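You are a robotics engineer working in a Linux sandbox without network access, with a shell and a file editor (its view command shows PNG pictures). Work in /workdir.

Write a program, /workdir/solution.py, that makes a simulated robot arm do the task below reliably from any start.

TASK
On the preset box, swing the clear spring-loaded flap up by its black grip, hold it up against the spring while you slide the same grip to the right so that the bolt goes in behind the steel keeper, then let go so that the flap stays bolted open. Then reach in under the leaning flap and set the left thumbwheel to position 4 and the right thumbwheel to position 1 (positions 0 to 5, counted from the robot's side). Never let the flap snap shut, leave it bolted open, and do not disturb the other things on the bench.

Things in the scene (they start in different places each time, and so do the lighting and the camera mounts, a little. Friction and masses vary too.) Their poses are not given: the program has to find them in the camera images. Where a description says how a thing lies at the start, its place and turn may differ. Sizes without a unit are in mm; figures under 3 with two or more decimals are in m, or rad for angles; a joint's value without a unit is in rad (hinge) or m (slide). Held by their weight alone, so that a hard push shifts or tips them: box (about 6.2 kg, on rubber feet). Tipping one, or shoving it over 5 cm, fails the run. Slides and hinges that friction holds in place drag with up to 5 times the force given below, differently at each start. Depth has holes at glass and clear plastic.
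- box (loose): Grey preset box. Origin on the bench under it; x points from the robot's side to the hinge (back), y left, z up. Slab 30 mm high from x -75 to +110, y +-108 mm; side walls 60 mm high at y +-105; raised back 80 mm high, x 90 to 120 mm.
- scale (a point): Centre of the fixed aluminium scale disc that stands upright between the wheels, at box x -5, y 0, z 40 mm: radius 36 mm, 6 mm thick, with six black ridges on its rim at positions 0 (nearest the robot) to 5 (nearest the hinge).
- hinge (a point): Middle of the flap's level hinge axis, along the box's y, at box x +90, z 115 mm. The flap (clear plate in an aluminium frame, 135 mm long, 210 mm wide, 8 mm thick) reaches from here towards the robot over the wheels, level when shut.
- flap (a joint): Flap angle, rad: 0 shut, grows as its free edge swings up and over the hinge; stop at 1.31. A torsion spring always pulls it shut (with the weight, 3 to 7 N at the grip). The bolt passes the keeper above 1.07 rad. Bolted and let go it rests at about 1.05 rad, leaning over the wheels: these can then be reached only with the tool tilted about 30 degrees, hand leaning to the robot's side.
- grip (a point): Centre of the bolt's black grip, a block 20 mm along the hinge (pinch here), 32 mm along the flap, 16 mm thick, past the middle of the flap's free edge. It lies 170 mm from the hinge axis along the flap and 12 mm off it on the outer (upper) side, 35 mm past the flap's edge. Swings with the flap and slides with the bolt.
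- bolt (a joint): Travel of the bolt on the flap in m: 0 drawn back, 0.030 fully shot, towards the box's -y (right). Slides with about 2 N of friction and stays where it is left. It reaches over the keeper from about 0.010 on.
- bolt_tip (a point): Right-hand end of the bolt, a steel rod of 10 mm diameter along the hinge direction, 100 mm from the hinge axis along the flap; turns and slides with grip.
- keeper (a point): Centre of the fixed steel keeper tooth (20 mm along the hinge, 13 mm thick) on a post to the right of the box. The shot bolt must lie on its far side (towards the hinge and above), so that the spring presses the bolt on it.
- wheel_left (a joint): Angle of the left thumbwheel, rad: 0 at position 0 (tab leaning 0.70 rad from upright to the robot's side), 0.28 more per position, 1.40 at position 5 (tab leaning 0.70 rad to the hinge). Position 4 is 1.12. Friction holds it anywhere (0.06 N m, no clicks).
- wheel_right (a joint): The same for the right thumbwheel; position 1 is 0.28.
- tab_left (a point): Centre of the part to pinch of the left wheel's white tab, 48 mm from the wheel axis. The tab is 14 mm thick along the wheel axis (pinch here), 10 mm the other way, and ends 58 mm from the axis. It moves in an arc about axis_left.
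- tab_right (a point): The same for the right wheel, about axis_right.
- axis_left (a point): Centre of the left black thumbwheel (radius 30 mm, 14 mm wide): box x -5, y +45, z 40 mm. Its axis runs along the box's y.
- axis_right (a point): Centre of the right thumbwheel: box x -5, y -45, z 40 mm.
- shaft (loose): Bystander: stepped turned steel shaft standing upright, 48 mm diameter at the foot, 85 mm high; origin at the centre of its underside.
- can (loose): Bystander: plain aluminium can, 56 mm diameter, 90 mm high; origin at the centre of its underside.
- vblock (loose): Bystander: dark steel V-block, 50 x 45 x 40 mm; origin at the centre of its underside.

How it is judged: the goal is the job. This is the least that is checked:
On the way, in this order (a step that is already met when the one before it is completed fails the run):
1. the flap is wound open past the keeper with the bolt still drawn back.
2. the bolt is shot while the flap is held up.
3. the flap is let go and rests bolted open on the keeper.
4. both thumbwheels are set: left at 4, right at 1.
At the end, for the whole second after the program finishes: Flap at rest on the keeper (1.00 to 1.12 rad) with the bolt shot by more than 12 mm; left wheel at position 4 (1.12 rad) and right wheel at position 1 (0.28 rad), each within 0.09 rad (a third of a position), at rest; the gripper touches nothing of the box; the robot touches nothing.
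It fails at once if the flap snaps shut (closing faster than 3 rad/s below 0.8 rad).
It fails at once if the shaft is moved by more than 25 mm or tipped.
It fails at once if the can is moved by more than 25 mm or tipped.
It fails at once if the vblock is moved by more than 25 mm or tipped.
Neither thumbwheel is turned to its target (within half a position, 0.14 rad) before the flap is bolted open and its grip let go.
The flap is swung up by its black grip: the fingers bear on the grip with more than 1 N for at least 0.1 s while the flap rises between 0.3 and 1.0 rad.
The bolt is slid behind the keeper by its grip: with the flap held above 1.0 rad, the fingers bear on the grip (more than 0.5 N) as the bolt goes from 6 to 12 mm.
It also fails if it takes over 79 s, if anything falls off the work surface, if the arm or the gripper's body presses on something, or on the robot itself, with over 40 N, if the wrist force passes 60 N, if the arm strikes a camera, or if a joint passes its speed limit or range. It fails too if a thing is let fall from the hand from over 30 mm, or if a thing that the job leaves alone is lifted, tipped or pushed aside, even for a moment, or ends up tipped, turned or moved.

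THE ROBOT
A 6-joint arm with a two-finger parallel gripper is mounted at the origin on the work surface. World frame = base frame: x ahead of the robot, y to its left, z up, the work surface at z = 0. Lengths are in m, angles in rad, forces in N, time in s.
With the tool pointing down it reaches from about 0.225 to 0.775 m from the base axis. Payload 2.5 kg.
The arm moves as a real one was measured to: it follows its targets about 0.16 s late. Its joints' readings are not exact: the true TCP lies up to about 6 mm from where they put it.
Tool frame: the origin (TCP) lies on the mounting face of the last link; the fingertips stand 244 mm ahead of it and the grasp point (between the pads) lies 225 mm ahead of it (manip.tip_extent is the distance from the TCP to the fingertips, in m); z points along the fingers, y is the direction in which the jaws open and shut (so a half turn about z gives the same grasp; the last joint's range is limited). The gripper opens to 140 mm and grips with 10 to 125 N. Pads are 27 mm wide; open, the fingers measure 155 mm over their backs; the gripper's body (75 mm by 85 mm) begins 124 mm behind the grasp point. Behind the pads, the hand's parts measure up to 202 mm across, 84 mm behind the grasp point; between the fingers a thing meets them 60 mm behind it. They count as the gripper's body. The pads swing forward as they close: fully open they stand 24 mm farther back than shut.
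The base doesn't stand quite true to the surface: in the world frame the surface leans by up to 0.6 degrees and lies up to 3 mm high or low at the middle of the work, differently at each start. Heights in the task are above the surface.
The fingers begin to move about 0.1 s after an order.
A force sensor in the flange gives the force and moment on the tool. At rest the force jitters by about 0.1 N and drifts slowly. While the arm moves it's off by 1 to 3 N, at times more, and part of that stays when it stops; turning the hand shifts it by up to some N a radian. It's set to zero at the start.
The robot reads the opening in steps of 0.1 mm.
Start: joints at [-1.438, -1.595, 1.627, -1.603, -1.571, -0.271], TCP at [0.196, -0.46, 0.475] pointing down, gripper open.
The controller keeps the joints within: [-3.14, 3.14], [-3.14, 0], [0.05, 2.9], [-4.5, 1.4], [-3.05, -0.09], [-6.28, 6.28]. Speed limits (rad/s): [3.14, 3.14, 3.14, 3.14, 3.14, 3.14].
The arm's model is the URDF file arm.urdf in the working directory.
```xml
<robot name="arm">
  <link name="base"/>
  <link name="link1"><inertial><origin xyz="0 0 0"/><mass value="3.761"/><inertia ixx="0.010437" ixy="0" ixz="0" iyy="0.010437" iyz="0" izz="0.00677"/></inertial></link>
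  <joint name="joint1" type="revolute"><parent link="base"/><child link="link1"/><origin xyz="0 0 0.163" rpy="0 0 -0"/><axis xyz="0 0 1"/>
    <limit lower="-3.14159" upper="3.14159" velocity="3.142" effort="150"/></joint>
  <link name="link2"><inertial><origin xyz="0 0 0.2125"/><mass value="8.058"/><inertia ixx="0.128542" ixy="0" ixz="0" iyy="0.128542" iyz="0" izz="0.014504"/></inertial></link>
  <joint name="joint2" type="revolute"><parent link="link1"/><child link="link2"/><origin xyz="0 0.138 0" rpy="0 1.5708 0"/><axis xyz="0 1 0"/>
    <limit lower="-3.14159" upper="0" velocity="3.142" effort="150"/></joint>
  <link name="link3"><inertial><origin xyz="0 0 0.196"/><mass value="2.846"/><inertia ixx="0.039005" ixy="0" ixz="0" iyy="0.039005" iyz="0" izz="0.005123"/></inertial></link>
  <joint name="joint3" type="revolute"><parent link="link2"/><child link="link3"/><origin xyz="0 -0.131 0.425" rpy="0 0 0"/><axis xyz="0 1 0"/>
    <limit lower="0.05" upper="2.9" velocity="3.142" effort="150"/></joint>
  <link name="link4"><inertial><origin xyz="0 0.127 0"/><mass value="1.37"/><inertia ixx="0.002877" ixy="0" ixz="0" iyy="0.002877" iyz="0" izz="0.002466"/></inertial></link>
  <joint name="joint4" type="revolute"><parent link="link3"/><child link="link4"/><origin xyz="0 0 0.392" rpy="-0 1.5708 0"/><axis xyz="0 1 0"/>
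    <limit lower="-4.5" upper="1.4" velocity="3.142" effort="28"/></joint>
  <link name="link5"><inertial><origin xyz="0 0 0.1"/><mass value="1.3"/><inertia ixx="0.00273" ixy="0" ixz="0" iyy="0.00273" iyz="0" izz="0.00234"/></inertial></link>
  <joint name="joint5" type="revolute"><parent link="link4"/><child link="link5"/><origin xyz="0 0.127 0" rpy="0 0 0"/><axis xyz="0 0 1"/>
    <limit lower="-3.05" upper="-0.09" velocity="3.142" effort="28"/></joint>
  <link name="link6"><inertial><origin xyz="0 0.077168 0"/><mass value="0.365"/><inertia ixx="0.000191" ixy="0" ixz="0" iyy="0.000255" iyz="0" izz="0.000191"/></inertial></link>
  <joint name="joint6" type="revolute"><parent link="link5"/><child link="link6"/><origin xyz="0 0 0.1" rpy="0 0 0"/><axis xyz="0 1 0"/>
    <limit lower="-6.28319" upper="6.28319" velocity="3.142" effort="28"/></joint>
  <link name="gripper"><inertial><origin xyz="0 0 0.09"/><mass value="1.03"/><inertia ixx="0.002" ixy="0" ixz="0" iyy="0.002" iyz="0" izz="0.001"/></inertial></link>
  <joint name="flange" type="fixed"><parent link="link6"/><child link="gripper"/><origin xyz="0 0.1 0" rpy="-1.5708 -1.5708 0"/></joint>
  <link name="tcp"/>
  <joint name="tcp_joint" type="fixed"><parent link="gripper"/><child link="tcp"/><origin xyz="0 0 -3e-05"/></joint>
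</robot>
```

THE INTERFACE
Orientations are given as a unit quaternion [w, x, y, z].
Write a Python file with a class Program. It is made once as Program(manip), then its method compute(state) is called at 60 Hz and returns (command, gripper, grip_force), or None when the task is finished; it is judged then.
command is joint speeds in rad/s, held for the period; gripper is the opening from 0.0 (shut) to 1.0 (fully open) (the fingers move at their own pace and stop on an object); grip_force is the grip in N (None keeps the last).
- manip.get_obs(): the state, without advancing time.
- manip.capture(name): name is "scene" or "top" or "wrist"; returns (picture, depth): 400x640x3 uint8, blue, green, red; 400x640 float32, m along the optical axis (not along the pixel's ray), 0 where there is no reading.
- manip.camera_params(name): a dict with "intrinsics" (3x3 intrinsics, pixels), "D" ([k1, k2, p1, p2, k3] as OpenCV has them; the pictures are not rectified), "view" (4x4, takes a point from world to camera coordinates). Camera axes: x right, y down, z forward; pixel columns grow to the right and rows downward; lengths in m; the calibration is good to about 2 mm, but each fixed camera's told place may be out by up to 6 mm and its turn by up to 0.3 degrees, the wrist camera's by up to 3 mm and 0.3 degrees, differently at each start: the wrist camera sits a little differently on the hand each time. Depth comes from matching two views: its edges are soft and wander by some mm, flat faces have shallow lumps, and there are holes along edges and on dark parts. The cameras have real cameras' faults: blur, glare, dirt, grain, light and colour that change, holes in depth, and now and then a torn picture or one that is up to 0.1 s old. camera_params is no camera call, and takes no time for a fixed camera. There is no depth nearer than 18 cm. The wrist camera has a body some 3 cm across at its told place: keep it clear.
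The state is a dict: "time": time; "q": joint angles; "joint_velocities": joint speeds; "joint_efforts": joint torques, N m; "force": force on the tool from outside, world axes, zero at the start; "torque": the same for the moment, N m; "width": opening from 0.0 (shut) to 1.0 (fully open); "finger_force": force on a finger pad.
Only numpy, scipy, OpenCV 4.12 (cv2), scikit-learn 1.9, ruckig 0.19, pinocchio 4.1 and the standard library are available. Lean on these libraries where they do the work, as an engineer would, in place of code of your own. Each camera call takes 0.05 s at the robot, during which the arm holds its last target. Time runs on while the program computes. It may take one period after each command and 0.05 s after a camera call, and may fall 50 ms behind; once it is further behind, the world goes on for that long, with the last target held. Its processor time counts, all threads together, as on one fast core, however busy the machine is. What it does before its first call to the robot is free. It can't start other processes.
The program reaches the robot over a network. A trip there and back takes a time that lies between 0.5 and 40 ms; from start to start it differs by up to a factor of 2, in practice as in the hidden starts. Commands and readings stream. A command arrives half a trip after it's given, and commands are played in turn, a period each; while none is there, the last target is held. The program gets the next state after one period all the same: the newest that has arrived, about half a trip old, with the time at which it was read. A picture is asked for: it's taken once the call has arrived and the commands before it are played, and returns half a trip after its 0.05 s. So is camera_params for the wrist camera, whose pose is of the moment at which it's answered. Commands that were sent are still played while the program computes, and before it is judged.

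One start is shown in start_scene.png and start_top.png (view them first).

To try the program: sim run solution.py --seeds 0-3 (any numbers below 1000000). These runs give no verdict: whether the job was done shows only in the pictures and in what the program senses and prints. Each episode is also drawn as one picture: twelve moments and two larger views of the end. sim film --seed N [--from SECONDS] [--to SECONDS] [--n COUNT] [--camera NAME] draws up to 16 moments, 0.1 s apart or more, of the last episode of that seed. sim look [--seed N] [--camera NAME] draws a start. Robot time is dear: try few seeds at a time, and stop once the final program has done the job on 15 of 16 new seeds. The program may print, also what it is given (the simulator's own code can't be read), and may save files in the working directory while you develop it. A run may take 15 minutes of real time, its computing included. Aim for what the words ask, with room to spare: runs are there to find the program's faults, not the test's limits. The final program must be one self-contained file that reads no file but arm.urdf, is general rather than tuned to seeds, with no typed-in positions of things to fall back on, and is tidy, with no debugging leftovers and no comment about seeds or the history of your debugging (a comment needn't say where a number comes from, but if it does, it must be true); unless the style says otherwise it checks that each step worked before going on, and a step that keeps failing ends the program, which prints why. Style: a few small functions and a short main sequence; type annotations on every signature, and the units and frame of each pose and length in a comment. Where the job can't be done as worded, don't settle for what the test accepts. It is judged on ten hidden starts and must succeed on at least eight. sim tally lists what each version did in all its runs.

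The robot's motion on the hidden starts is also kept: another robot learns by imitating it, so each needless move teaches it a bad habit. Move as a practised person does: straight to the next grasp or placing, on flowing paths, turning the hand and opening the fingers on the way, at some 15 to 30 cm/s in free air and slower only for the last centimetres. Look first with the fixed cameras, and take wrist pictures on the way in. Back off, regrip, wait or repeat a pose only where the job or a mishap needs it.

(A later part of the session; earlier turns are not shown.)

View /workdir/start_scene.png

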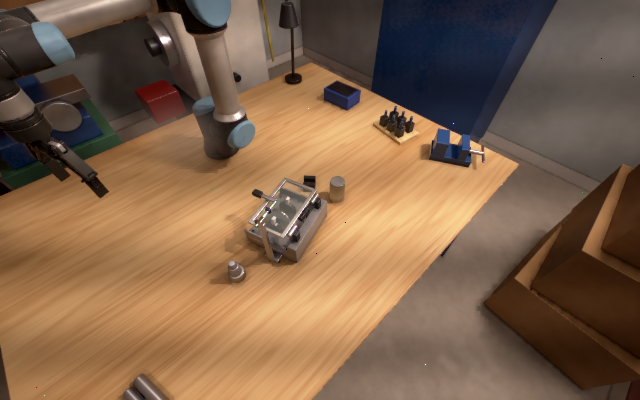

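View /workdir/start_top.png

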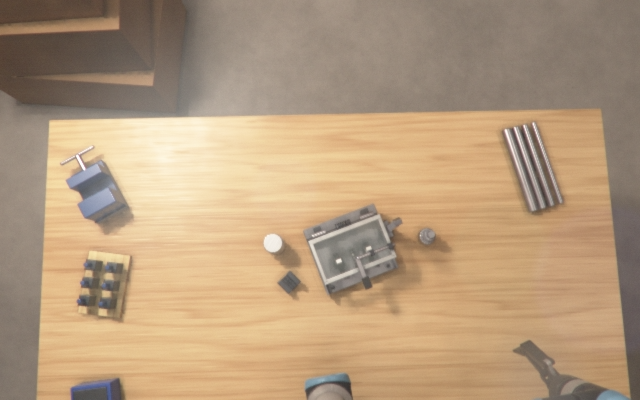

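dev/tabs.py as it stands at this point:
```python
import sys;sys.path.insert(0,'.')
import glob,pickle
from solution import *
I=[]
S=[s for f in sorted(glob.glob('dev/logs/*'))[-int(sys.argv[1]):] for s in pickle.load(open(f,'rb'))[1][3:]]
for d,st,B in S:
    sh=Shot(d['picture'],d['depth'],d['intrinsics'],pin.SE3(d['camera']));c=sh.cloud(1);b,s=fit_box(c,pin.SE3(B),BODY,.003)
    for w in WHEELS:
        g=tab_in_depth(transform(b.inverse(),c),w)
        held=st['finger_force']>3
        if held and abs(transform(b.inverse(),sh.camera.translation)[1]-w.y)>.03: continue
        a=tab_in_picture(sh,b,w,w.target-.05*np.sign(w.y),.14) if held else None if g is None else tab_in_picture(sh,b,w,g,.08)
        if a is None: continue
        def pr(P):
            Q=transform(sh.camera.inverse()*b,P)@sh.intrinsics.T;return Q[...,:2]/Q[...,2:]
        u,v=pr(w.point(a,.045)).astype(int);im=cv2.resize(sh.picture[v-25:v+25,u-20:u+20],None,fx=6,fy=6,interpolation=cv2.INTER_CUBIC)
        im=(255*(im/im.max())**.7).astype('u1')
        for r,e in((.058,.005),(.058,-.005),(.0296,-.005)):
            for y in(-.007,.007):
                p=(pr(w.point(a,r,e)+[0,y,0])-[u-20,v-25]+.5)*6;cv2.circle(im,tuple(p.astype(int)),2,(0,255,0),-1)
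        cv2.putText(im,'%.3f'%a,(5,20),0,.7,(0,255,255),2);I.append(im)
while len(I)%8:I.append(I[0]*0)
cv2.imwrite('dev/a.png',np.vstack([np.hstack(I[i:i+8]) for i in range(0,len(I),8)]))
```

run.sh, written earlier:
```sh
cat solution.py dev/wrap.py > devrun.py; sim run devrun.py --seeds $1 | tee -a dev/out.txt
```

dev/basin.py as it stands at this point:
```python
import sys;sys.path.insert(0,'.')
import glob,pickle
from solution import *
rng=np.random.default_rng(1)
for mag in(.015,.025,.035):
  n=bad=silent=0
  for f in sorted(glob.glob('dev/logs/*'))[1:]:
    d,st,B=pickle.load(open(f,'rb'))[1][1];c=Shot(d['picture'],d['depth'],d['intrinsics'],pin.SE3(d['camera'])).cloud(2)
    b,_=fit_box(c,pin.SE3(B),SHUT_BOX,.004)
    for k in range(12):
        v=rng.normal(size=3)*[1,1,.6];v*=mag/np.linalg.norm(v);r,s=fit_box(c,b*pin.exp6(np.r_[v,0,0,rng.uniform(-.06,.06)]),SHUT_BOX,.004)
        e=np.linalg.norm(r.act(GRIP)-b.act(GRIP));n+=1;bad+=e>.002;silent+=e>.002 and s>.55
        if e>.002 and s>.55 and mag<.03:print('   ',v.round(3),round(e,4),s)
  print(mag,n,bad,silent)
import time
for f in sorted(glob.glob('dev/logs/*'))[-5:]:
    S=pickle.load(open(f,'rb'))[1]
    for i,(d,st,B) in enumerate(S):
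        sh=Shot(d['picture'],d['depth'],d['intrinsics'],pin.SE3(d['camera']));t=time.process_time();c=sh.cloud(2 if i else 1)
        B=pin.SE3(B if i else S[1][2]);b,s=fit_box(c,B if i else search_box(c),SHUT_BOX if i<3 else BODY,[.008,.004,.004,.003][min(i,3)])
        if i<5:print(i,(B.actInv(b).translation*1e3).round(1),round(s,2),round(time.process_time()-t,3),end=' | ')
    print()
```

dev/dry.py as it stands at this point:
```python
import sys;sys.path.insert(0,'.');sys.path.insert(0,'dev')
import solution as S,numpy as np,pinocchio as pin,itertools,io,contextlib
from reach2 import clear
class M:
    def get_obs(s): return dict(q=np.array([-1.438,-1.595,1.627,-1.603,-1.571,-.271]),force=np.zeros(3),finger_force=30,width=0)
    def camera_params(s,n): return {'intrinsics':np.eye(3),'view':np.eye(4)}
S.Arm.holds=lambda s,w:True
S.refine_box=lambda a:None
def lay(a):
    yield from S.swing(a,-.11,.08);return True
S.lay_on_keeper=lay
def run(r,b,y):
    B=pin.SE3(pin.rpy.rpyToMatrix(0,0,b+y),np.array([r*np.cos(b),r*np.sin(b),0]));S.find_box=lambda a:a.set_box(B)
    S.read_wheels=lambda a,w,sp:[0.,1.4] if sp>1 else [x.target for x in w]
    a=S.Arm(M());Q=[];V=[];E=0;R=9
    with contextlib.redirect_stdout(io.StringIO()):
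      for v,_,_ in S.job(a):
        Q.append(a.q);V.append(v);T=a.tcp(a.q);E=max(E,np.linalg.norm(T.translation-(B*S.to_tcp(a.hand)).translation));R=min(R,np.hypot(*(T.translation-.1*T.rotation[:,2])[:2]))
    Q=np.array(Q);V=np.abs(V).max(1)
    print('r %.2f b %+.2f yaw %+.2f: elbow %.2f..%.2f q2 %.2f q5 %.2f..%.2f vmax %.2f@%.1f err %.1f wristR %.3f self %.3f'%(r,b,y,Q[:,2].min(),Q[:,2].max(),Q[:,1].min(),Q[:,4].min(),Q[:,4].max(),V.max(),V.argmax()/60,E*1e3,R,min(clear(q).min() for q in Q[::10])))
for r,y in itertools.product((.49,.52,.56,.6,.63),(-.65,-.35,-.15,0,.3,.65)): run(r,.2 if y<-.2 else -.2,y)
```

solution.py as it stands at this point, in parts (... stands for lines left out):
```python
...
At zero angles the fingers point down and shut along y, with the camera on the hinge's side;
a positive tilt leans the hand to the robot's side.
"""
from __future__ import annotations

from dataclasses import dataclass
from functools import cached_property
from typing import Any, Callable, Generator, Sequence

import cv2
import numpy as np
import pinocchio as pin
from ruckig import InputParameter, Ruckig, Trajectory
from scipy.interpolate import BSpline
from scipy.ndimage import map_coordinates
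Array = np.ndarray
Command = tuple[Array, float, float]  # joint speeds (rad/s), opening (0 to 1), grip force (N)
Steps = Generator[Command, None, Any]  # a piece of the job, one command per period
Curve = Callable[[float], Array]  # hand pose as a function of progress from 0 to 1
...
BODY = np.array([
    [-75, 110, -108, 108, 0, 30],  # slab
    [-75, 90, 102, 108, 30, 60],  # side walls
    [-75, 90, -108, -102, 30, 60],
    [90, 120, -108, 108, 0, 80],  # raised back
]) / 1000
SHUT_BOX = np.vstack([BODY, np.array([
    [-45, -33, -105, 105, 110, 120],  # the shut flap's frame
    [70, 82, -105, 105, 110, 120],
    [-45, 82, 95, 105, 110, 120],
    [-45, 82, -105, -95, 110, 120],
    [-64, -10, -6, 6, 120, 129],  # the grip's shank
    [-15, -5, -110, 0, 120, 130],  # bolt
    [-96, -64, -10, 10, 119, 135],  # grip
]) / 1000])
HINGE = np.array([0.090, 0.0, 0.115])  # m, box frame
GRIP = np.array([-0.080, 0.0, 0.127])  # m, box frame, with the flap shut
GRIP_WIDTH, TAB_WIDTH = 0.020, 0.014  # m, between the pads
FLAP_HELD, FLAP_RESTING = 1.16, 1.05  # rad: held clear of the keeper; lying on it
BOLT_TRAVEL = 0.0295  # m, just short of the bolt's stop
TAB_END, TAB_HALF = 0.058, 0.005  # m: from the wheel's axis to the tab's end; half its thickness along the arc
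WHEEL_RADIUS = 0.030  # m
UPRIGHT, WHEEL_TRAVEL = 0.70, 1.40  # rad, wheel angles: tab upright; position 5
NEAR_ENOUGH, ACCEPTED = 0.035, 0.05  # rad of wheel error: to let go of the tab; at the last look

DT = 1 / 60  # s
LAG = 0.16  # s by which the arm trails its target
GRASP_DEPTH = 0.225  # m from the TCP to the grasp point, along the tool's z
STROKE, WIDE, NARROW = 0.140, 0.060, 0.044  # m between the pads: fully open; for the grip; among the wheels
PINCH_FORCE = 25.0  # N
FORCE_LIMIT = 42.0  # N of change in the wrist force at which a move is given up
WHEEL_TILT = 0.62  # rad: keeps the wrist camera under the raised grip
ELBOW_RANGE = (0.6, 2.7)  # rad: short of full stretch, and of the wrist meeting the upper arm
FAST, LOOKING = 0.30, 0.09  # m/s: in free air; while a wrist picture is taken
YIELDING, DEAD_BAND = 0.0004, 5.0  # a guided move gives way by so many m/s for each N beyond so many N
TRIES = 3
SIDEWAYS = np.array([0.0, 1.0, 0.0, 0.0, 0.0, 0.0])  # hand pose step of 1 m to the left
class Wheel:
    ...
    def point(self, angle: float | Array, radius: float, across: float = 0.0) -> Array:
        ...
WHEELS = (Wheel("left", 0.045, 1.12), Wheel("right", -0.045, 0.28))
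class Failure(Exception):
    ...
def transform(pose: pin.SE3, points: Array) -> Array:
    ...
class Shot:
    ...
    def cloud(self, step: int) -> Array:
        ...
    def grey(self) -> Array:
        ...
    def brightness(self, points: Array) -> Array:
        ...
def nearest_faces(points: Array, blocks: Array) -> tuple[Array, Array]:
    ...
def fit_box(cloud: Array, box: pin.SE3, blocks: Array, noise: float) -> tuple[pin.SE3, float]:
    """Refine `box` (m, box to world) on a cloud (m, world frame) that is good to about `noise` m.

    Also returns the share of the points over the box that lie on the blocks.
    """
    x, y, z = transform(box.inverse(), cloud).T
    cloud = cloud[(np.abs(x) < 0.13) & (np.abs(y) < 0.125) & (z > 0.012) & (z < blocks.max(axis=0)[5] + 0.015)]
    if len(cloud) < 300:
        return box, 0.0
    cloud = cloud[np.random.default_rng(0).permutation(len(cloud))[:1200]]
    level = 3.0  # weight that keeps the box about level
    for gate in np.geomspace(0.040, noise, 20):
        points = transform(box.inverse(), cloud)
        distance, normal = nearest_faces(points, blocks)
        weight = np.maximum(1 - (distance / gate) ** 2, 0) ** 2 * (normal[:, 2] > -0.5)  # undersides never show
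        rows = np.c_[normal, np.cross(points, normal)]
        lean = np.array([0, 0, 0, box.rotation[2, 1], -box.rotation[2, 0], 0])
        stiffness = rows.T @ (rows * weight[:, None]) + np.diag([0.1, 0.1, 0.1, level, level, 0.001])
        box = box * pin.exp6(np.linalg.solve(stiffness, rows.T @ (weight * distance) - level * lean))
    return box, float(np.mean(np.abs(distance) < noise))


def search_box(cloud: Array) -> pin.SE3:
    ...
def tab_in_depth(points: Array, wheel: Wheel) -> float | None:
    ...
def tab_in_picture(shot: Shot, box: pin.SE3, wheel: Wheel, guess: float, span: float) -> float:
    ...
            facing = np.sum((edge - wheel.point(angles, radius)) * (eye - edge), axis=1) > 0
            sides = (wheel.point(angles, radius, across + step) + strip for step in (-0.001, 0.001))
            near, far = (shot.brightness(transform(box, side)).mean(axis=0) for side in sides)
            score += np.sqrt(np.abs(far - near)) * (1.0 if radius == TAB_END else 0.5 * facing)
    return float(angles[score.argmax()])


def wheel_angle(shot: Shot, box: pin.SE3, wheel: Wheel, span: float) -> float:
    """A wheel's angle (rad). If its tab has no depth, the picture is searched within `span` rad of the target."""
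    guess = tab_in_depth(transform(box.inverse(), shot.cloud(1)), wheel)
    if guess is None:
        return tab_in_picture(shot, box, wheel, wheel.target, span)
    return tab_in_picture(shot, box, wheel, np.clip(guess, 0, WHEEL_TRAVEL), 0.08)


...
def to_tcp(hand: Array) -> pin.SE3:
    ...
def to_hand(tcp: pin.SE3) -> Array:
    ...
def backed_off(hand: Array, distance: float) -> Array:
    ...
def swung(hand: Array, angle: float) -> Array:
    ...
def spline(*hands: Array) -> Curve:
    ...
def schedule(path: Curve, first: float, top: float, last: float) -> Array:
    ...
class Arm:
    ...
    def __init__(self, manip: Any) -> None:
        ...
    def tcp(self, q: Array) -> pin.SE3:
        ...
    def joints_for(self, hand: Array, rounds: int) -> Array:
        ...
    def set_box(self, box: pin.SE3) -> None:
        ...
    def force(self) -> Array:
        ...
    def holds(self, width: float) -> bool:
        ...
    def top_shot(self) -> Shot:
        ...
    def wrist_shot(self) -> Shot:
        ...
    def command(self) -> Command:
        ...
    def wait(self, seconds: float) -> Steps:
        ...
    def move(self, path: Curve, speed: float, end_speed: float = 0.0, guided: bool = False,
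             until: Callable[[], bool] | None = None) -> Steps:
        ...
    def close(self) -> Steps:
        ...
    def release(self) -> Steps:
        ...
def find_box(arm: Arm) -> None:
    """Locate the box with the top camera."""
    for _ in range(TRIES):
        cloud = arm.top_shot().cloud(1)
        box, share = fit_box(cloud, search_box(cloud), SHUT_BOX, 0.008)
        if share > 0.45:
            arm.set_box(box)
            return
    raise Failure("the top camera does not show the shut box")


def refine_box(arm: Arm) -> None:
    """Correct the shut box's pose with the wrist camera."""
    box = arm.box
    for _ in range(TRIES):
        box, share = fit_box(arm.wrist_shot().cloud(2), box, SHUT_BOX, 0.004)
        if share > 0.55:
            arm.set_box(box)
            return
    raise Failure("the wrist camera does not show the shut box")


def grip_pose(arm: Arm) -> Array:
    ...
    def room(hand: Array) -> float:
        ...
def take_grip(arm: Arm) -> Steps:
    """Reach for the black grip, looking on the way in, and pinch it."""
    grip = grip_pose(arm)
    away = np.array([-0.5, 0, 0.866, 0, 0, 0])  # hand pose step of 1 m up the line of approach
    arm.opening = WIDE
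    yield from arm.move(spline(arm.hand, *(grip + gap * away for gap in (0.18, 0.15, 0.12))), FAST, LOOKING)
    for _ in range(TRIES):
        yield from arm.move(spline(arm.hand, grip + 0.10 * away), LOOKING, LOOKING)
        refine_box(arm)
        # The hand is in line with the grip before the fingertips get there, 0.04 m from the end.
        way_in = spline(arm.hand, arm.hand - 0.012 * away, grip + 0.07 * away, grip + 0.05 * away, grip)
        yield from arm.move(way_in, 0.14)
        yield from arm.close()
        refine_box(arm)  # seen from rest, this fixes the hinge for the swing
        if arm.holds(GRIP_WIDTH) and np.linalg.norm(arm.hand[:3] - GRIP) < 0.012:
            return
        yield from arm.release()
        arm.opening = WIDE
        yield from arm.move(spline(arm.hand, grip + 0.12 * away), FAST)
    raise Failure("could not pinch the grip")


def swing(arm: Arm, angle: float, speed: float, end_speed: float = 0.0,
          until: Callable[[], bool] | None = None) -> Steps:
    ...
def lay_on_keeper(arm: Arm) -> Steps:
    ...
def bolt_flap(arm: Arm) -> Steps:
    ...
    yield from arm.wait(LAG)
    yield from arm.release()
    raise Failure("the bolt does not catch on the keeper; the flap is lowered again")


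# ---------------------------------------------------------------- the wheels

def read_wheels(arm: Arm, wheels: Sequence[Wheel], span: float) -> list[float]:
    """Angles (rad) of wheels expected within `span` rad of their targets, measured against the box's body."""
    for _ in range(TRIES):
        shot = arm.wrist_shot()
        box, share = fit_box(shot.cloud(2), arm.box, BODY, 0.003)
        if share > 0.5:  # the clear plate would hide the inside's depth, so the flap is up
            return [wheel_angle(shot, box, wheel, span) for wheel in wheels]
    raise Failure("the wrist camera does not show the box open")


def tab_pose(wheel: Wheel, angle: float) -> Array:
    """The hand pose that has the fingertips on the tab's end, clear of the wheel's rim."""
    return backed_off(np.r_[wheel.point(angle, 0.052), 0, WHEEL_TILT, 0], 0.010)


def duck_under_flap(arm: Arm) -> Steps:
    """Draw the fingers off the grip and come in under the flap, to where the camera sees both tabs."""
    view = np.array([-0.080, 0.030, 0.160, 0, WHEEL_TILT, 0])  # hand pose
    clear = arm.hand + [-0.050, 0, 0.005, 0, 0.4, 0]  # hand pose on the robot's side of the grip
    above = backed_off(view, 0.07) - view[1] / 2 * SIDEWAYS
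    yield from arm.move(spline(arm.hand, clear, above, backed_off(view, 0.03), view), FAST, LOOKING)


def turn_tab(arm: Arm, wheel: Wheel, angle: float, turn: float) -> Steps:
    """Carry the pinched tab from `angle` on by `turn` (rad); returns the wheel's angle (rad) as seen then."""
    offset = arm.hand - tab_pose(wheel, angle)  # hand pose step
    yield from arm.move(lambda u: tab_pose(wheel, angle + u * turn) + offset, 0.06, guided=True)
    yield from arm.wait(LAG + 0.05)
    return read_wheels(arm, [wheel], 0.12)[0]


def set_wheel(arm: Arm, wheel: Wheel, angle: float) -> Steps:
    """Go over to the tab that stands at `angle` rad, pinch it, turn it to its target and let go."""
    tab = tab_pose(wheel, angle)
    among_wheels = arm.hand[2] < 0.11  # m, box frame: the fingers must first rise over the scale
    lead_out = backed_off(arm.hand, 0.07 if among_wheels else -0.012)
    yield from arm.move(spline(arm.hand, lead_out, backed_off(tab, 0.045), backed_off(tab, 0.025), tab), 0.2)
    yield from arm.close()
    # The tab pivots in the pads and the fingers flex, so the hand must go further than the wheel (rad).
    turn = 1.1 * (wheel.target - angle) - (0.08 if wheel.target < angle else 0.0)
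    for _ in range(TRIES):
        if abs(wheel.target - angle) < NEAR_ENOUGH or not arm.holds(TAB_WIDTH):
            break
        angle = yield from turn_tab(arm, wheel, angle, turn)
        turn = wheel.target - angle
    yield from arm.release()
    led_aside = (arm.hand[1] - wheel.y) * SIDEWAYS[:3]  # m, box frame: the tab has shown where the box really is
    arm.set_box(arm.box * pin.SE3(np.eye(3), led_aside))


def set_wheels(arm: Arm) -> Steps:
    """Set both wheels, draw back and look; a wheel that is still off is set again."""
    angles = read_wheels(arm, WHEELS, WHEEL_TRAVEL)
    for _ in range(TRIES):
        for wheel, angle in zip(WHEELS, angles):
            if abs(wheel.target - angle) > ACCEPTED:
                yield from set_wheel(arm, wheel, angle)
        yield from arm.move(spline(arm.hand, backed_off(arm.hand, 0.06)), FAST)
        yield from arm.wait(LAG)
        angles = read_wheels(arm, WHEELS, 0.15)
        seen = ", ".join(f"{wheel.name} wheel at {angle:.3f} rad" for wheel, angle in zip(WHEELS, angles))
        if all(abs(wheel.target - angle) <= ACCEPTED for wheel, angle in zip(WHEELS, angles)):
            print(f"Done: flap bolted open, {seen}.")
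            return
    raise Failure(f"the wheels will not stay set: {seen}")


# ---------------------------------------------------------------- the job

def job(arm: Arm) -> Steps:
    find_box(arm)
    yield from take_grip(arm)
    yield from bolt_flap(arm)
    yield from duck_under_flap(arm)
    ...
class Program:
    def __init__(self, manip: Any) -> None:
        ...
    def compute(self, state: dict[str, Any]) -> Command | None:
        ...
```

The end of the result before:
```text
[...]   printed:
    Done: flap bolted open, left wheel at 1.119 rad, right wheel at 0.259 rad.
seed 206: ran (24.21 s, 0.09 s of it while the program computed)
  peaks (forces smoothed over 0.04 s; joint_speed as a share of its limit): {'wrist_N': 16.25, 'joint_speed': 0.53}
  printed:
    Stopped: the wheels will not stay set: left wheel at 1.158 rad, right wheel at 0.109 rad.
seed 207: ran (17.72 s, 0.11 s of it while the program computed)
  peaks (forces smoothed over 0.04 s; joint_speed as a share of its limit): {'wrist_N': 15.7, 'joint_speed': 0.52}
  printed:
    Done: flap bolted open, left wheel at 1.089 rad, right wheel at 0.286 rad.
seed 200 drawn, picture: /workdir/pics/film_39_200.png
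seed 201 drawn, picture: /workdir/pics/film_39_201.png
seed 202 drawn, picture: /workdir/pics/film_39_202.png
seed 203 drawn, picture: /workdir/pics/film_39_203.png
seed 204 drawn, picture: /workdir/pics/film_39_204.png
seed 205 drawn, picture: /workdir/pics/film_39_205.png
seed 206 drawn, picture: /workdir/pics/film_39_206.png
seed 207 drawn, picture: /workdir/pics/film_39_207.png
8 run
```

```bash
cd /workdir; sh dev/run.sh 202; python - <<'E'
import glob,pickle,cv2,numpy as np
L,S=pickle.load(open(sorted(glob.glob('dev/logs/*'))[-1],'rb'))
def dd(d,a,b):
    c=cv2.applyColorMap(np.clip((d-a)/(b-a)*255,0,255).astype('u1'),cv2.COLORMAP_TURBO);c[d==0]=0;return c
cv2.imwrite('dev/b.png',np.vstack([np.hstack([S[i][0]['picture'] for i in range(3)]),np.hstack([dd(S[i][0]['depth'],*([1.3,1.6] if i==0 else [.18,.5])) for i in range(3)])]))
E
sh dev/run.sh 206; python dev/tabs.py 1
```

View /workdir/dev/b.png

View /workdir/dev/a.png

```text
seed 202: ran (15.69 s, 0.14 s of it while the program computed)
  peaks (forces smoothed over 0.04 s; joint_speed as a share of its limit): {'wrist_N': 1.68, 'joint_speed': 0.35}
  printed:
      fit 11 (array([ 0.592, -0.122,  0.01 ]), np.float64(0.01)) 0.69
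      fit 11 [-21.052  -6.904  20.225] 0.29
      fit 11 [14.99  10.968 49.582] 0.54
      fit 11 [12.159 -0.221 -0.134] 0.57
      fit 11 [ 5.474 -6.337  0.774] 0.7
      fit 11 [ 6.242  3.849 -1.862] 0.77
      fit 11 [ 5.472 -0.734  1.631] 0.67
      fit 11 [ 7.987  1.059 -1.613] 0.72
      fit 11 [-0.235 -0.178  1.682] 0.67
    Stopped: could not pinch the grip.
    LOG /workdir/dev/logs/1799218915335731925.pkl
seed 202 drawn, picture: /workdir/pics/film_40_202.png
1 run
seed 206: ran (24.29 s, 0.17 s of it while the program computed)
  peaks (forces smoothed over 0.04 s; joint_speed as a share of its limit): {'wrist_N': 16.25, 'joint_speed': 0.53}
  printed:
      fit 11 (array([ 0.606,  0.009, -0.002]), np.float64(0.295)) 0.71
      fit 11 [-0.613  2.321 -3.43 ] 0.83
      fit 11 [-1.817  1.379  1.548] 0.87
      keeper True 1.027 tilt -0.14
      fit 4 [-0.462 -0.007 -2.868] 0.87
         tab left 0.352 -> 0.360
         tab right 0.643 -> 0.667
      fit 4 [-1.288 -1.636 -1.27 ] 0.92
         tab left 1.120 -> 1.106
      fit 4 [-1.386 -0.375 -1.602] 0.88
         tab right 0.324 -> 0.272
      fit 4 [-0.993  0.314 -1.651] 0.87
         tab left 1.040 -> 1.066
         tab right 0.290 -> 0.274
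      fit 4 [-1.24  -1.372 -1.243] 0.93
         tab left 1.144 -> 1.142
      fit 4 [-1.411 -1.236 -1.766] 0.91
         tab left 1.111 -> 1.147
         tab right 0.280 -> 0.414
      fit 4 [-1.269 -0.112 -1.436] 0.88
         tab right 0.280 -> 0.262
      fit 4 [-0.878  0.244 -1.636] 0.86
         tab left 1.092 -> 1.158
         tab right 0.133 -> 0.109
    Stopped: the wheels will not stay set: left wheel at 1.158 rad, right wheel at 0.109 rad.
    LOG /workdir/dev/logs/1799218917337350307.pkl
seed 206 drawn, picture: /workdir/pics/film_41_206.png
1 run
```

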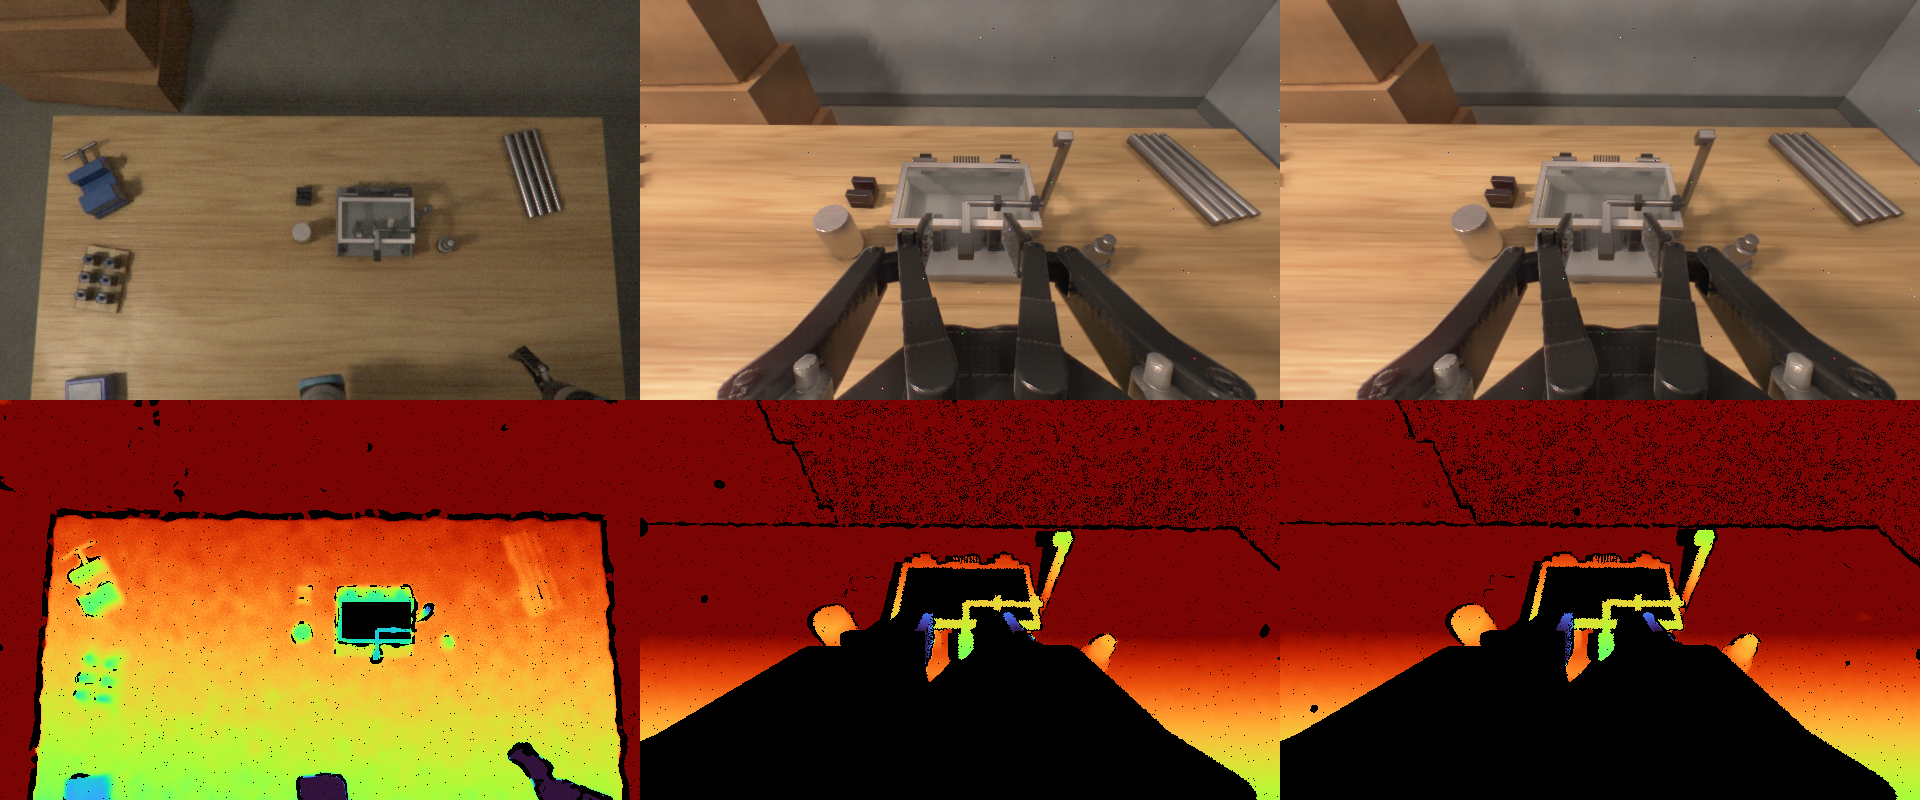

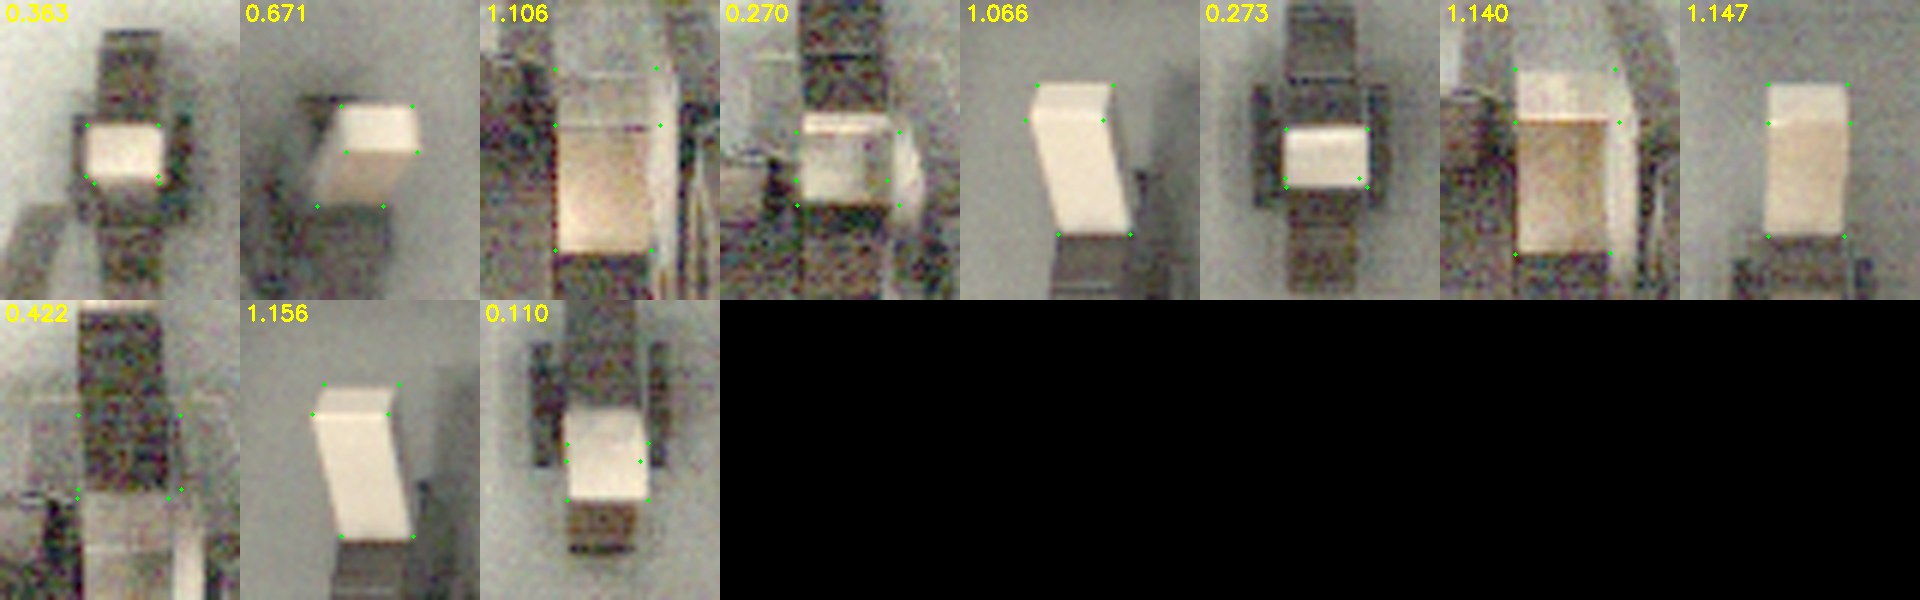

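```bash
cd /workdir; python - <<'E'
s=open('solution.py').read()
def rep(a,b):
    global s
    assert s.count(a)==1,a
    s=s.replace(a,b)
rep('''    x, y, z = transform(box.inverse(), cloud).T
    cloud = cloud[''','''    x, y, z = transform(box.inverse(), cloud).T
    bench = z[(np.hypot(x, y) > 0.17) & (np.hypot(x, y) < 0.25) & (np.abs(z) < 0.03)]  # m, box frame
    if len(bench) > 100:  # start with the box standing on the bench
        box = box * pin.SE3(np.eye(3), np.array([0, 0, np.median(bench)]))
        z = z - np.median(bench)
    cloud = cloud[''')
rep("np.geomspace(0.040, noise, 20)","np.geomspace(0.025, noise, 20)")
rep(" * (normal[:, 2] > -0.5)  # undersides never show","")
rep('''    box = arm.box
    for _ in range(TRIES):
        box, share = fit_box(arm.wrist_shot().cloud(2), box, SHUT_BOX, 0.004)
        if share > 0.55:''','''    for _ in range(TRIES):
        box, share = fit_box(arm.wrist_shot().cloud(2), arm.box, SHUT_BOX, 0.004)
        if share > 0.6:''')
rep("    away = np.array([-0.5, 0, 0.866, 0, 0, 0])  # hand pose step of 1 m up the line of approach\n",
"""    slant = grip[4] - 0.12  # rad from upright: a little steeper than the fingers, to keep the wrist off the base
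    away = np.array([-np.sin(slant), 0, np.cos(slant), 0, 0, 0])  # hand pose step of 1 m up the line of approach
""")
rep("= 0.035, 0.05","= 0.035, 0.06")
rep("1.1 * (wheel.target - angle) - (0.08 if","1.12 * (wheel.target - angle) - (0.055 if")
open('solution.py','w').write(s)
E
python - <<'E'
s=open('/workdir/dev/basin.py').read()
i=s.index("import time")
s=s[:i].replace("b,_=fit_box(c,pin.SE3(B),SHUT_BOX,.004)","b,_=fit_box(c,pin.SE3(B),SHUT_BOX,.004);s0=_;b,_=fit_box(c,b,SHUT_BOX,.004);b,_=fit_box(c,b,SHUT_BOX,.004)\n    if mag<.02:print(f,(pin.SE3(B).actInv(b).translation*1e3).round(1),s0,_)").replace("s>.55","s>.6").replace("e>.002","e>.003")
open('/workdir/dev/basin.py','w').write(s)
E
OPENBLAS_NUM_THREADS=1 python dev/basin.py
```

```text
dev/logs/1799218228275221832.pkl [-4.9 -7.8 -8.8] 0.85 0.8566666666666667
dev/logs/1799218363693472590.pkl [ 0.4  6.3 -8.9] 0.8233333333333334 0.8533333333333334
dev/logs/1799218364072221091.pkl [-6.2 -7.6 -8.3] 0.8841666666666667 0.8783333333333333
dev/logs/1799218366244480755.pkl [-4.  -7.2  1.9] 0.8433333333333334 0.855
dev/logs/1799218516738577696.pkl [-6.3 -7.4 -8.5] 0.8608333333333333 0.8675
dev/logs/1799218518212948471.pkl [-2.5 -1.3 -2.7] 0.8516666666666667 0.85
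dev/logs/1799218518239336700.pkl [ 3.1  3.3 -1.6] 0.8258333333333333 0.8375
dev/logs/1799218519341862998.pkl [-3.8  6.9 -4.3] 0.8291666666666667 0.8566666666666667
dev/logs/1799218690316408209.pkl [ -8.2 -18.9   4.1] 0.8491666666666666 0.8358333333333333
dev/logs/1799218809867366788.pkl [  0.7  10.2 -14.9] 0.7942631058358062 0.8463157894736842
dev/logs/1799218810487541922.pkl [ -1.9  -9.3 -15.5] 0.80927291886196 0.8058761804826863
dev/logs/1799218812001240205.pkl [ -8.5 -18.6   2.5] 0.8312236286919831 0.8266666666666667
dev/logs/1799218915335731925.pkl [ -0.9  -2.2 -19.3] 0.8158697863682605 0.8150406504065041
dev/logs/1799218917337350307.pkl [-0.7  2.3 -3.4] 0.8281397544853636 0.8384321223709369
0.015 168 0 0
0.025 168 0 0
0.035 168 5 3
```

```bash
cd /workdir; python - <<'E'
s=open('solution.py').read()
def rep(a,b):
    global s
    assert s.count(a)==1,a
    s=s.replace(a,b)
rep('''def wheel_angle(shot: Shot, box: pin.SE3, wheel: Wheel, span: float) -> float:
    """A wheel's angle (rad). If its tab has no depth, the picture is searched within `span` rad of the target."""''',
'''def wheel_angle(shot: Shot, box: pin.SE3, wheel: Wheel, expected: float, span: float) -> float:
    """A wheel's angle (rad). If its tab has no depth, the picture is searched within `span` of `expected` (rad)."""''')
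rep("tab_in_picture(shot, box, wheel, wheel.target, span)","tab_in_picture(shot, box, wheel, expected, span)")
rep('''def read_wheels(arm: Arm, wheels: Sequence[Wheel], span: float) -> list[float]:
    """Angles (rad) of wheels expected within `span` rad of their targets, measured against the box's body."""''',
'''def read_wheels(arm: Arm, expected: dict[Wheel, float], span: float) -> dict[Wheel, float]:
    """Angles (rad) of wheels thought to be within `span` of `expected` (rad), measured against the box's body."""''')
rep("return [wheel_angle(shot, box, wheel, span) for wheel in wheels]","return {wheel: wheel_angle(shot, box, wheel, angle, span) for wheel, angle in expected.items()}")
rep("read_wheels(arm, [wheel], 0.12)[0]","read_wheels(arm, {wheel: wheel.target}, 0.12)[wheel]")
rep("Callable, Generator, Sequence","Callable, Generator")
rep('''pinch it, turn it to its target and let go."""''','''turn it to its target and let go; returns its angle (rad)."""''')
rep("np.eye(3), led_aside))\n","np.eye(3), led_aside))\n    return angle\n")
i=s.index("def set_wheels(");j=s.index("# ---------------------------------------------------------------- the job")
s=s[:i]+'''def set_wheels(arm: Arm) -> Steps:
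    """Set both wheels, draw back and look; a wheel that is still off is set again."""
    angles = read_wheels(arm, dict.fromkeys(WHEELS, UPRIGHT), WHEEL_TRAVEL)
    for _ in range(TRIES):
        for wheel in WHEELS:
            if abs(wheel.target - angles[wheel]) > ACCEPTED:
                angles[wheel] = yield from set_wheel(arm, wheel, angles[wheel])
        yield from arm.move(spline(arm.hand, backed_off(arm.hand, 0.04), view_pose(arm.hand[1])), FAST)
        yield from arm.wait(LAG)
        angles = read_wheels(arm, angles, 0.02)
        seen = ", ".join(f"{wheel.name} wheel at {angle:.3f} rad" for wheel, angle in angles.items())
        if all(abs(wheel.target - angle) <= ACCEPTED for wheel, angle in angles.items()):
            print(f"Done: flap bolted open, {seen}.")
            return
    raise Failure(f"the wheels will not stay set: {seen}")


'''+s[j:]
rep('''def duck_under_flap(''','''def view_pose(y: float) -> Array:
    """A hand pose under the flap, towards `y` (m, box frame), from which the fingers hide neither tab."""
    return np.array([-0.080, np.clip(y, -0.04, 0.03), 0.160, 0, WHEEL_TILT, 0])


def duck_under_flap(''')
rep("view = np.array([-0.080, 0.030, 0.160, 0, WHEEL_TILT, 0])  # hand pose","view = view_pose(WHEELS[0].y)")
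open('solution.py','w').write(s)
d=open('dev/dry.py').read()
d=d.replace("[0.,1.4] if sp>1 else [x.target for x in w]","dict(zip(w,[0.,1.4])) if sp>1 else {x:x.target for x in w}")
open('dev/dry.py','w').write(d)
E
awk 'length>120' solution.py; python dev/dry.py | cut -c1-130; sh dev/run.sh 202,206; python dev/clear.py 2
```

```text
r 0.49 b +0.20 yaw -0.65: elbow 0.94..2.58 q2 -2.40 q5 -2.02..-1.42 vmax 1.60@1.9 err 0.0 wristR 0.209 self 0.110
r 0.49 b +0.20 yaw -0.35: elbow 0.83..2.66 q2 -2.50 q5 -1.76..-1.42 vmax 1.83@8.7 err 0.0 wristR 0.184 self 0.081
r 0.49 b -0.20 yaw -0.15: elbow 0.84..2.67 q2 -2.55 q5 -1.64..-1.28 vmax 1.65@7.6 err 0.0 wristR 0.178 self 0.078
r 0.49 b -0.20 yaw +0.00: elbow 0.84..2.67 q2 -2.60 q5 -1.70..-1.13 vmax 1.67@7.6 err 0.0 wristR 0.170 self 0.079
r 0.49 b -0.20 yaw +0.30: elbow 0.81..2.66 q2 -2.40 q5 -1.82..-0.98 vmax 1.62@7.6 err 0.0 wristR 0.219 self 0.081
r 0.49 b -0.20 yaw +0.65: elbow 0.93..2.53 q2 -2.14 q5 -1.95..-0.95 vmax 1.52@8.2 err 0.0 wristR 0.287 self 0.124
r 0.52 b +0.20 yaw -0.65: elbow 0.80..2.51 q2 -2.34 q5 -2.01..-1.42 vmax 1.62@8.8 err 0.0 wristR 0.227 self 0.132
r 0.52 b +0.20 yaw -0.35: elbow 0.83..2.60 q2 -2.57 q5 -1.76..-1.39 vmax 1.82@8.7 err 0.0 wristR 0.171 self 0.104
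r 0.52 b -0.20 yaw -0.15: elbow 0.80..2.64 q2 -2.56 q5 -1.63..-1.30 vmax 1.73@7.6 err 0.0 wristR 0.177 self 0.089
r 0.52 b -0.20 yaw +0.00: elbow 0.79..2.65 q2 -2.62 q5 -1.68..-1.07 vmax 1.75@7.6 err 0.0 wristR 0.169 self 0.086
r 0.52 b -0.20 yaw +0.30: elbow 0.81..2.61 q2 -2.43 q5 -1.78..-0.92 vmax 1.68@7.6 err 0.0 wristR 0.211 self 0.100
r 0.52 b -0.20 yaw +0.65: elbow 0.79..2.49 q2 -2.07 q5 -1.95..-0.95 vmax 1.46@7.7 err 0.0 wristR 0.315 self 0.139
r 0.56 b +0.20 yaw -0.65: elbow 0.85..2.42 q2 -2.41 q5 -2.16..-1.44 vmax 1.62@1.8 err 0.0 wristR 0.209 self 0.160
r 0.56 b +0.20 yaw -0.35: elbow 0.81..2.59 q2 -2.60 q5 -1.81..-1.37 vmax 1.77@8.7 err 0.0 wristR 0.168 self 0.106
r 0.56 b -0.20 yaw -0.15: elbow 0.71..2.63 q2 -2.50 q5 -1.62..-1.31 vmax 1.83@7.7 err 0.0 wristR 0.187 self 0.093
r 0.56 b -0.20 yaw +0.00: elbow 0.70..2.65 q2 -2.57 q5 -1.66..-1.05 vmax 1.85@7.7 err 0.0 wristR 0.178 self 0.087
r 0.56 b -0.20 yaw +0.30: elbow 0.78..2.60 q2 -2.43 q5 -1.74..-0.79 vmax 1.75@7.6 err 0.0 wristR 0.214 self 0.101
r 0.56 b -0.20 yaw +0.65: elbow 0.77..2.41 q2 -2.07 q5 -1.87..-0.87 vmax 1.53@7.7 err 0.0 wristR 0.319 self 0.162
r 0.60 b +0.20 yaw -0.65: elbow 0.82..2.36 q2 -2.41 q5 -2.27..-1.47 vmax 1.64@1.8 err 0.0 wristR 0.209 self 0.179
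r 0.60 b +0.20 yaw -0.35: elbow 0.80..2.60 q2 -2.61 q5 -1.89..-1.37 vmax 1.73@8.3 err 0.0 wristR 0.168 self 0.106
r 0.60 b -0.20 yaw -0.15: elbow 0.70..2.65 q2 -2.50 q5 -1.60..-1.29 vmax 1.87@7.7 err 0.0 wristR 0.186 self 0.085
r 0.60 b -0.20 yaw +0.00: elbow 0.69..2.67 q2 -2.59 q5 -1.64..-0.97 vmax 1.90@7.7 err 0.0 wristR 0.175 self 0.077
r 0.60 b -0.20 yaw +0.30: elbow 0.76..2.62 q2 -2.42 q5 -1.69..-0.68 vmax 1.80@7.7 err 0.0 wristR 0.218 self 0.095
r 0.60 b -0.20 yaw +0.65: elbow 0.77..2.34 q2 -2.06 q5 -1.78..-0.71 vmax 1.57@7.7 err 0.0 wristR 0.319 self 0.181
r 0.63 b +0.20 yaw -0.65: elbow 0.79..2.37 q2 -2.40 q5 -2.35..-1.49 vmax 1.60@1.8 err 0.0 wristR 0.212 self 0.175
r 0.63 b +0.20 yaw -0.35: elbow 0.71..2.57 q2 -2.55 q5 -1.91..-1.39 vmax 1.79@8.4 err 0.0 wristR 0.179 self 0.115
r 0.63 b -0.20 yaw -0.15: elbow 0.69..2.68 q2 -2.46 q5 -1.59..-1.30 vmax 1.89@7.8 err 0.0 wristR 0.190 self 0.075
r 0.63 b -0.20 yaw +0.00: elbow 0.68..2.70 q2 -2.55 q5 -1.62..-0.95 vmax 1.92@7.7 err 0.0 wristR 0.179 self 0.064
r 0.63 b -0.20 yaw +0.30: elbow 0.67..2.60 q2 -2.36 q5 -1.67..-0.65 vmax 1.87@7.7 err 0.0 wristR 0.231 self 0.103
r 0.63 b -0.20 yaw +0.65: elbow 0.73..2.32 q2 -2.04 q5 -1.72..-0.63 vmax 1.61@7.8 err 0.0 wristR 0.324 self 0.186
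seed 202: ran (17.92 s, 0.19 s of it while the program computed)
  peaks (forces smoothed over 0.04 s; joint_speed as a share of its limit): {'wrist_N': 21.68, 'joint_speed': 0.54}
  printed:
      fit 11 (array([ 0.594, -0.126,  0.01 ]), np.float64(-0.004)) 0.77
      fit 11 [ -2.36    2.378 -18.93 ] 0.84
      fit 11 [-1.303 -0.216  0.989] 0.85
      keeper True 1.026 tilt -0.14
      fit 4 [-0.889 -0.437 -3.959] 0.84
         tab left 0.370 -> 0.382
         tab right 1.150 -> 1.160
      fit 4 [-2.749 -1.7   -1.214] 0.9
         tab left 1.136 -> 1.136
      fit 4 [-2.497  1.173 -1.428] 0.86
         tab right 0.315 -> 0.303
      fit 4 [-1.671  0.998 -1.95 ] 0.85
         tab left 1.060 -> 1.116
         tab right 0.283 -> 0.289
    Done: flap bolted open, left wheel at 1.116 rad, right wheel at 0.289 rad.
    LOG /workdir/dev/logs/1799219051779191307.pkl
seed 206: ran (17.69 s, 0.19 s of it while the program computed)
  peaks (forces smoothed over 0.04 s; joint_speed as a share of its limit): {'wrist_N': 15.45, 'joint_speed': 0.53}
  printed:
      fit 11 (array([ 0.604,  0.013, -0.002]), np.float64(0.316)) 0.71
      fit 11 [ 0.625 -0.178 -2.966] 0.84
      fit 11 [-2.188 -0.019  0.991] 0.87
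      keeper True 1.030 tilt -0.14
      fit 4 [-0.695 -0.08  -2.908] 0.88
         tab left 0.359 -> 0.359
         tab right 0.647 -> 0.671
      fit 4 [-1.485 -1.641 -1.376] 0.94
         tab left 1.120 -> 1.114
      fit 4 [-1.44  -0.06  -1.525] 0.87
         tab right 0.338 -> 0.284
      fit 4 [-0.881  0.229 -1.676] 0.87
         tab left 1.059 -> 1.103
         tab right 0.286 -> 0.280
    Done: flap bolted open, left wheel at 1.103 rad, right wheel at 0.280 rad.
    LOG /workdir/dev/logs/1799219051044319371.pkl
seed 202 drawn, picture: /workdir/pics/film_43_202.png
seed 206 drawn, picture: /workdir/pics/film_43_206.png
2 run
Fmax [-14.3  -1.    8.9] set_wheels/set_wheel/turn_tab/move 11.2667
pad-plate 10@8.7 pad-bolt 11@9.1 pad-post 42@13.9 pad-box 29@15.3 pad-disc 9@12.8 link-bolt 29@9.0 link-disc 45@12.5 body-plate 45@12.3 elbow 0.79..2.64
Fmax [-22.5  -0.3   2.5] bolt_flap/swing/move 4.675
pad-plate 14@8.5 pad-bolt 10@8.3 pad-post 40@13.7 pad-box 28@15.6 pad-disc 9@13.4 link-bolt 32@8.7 link-post 22@14.0 link-disc 45@12.3 body-plate 45@12.1 elbow 0.78..2.67
```

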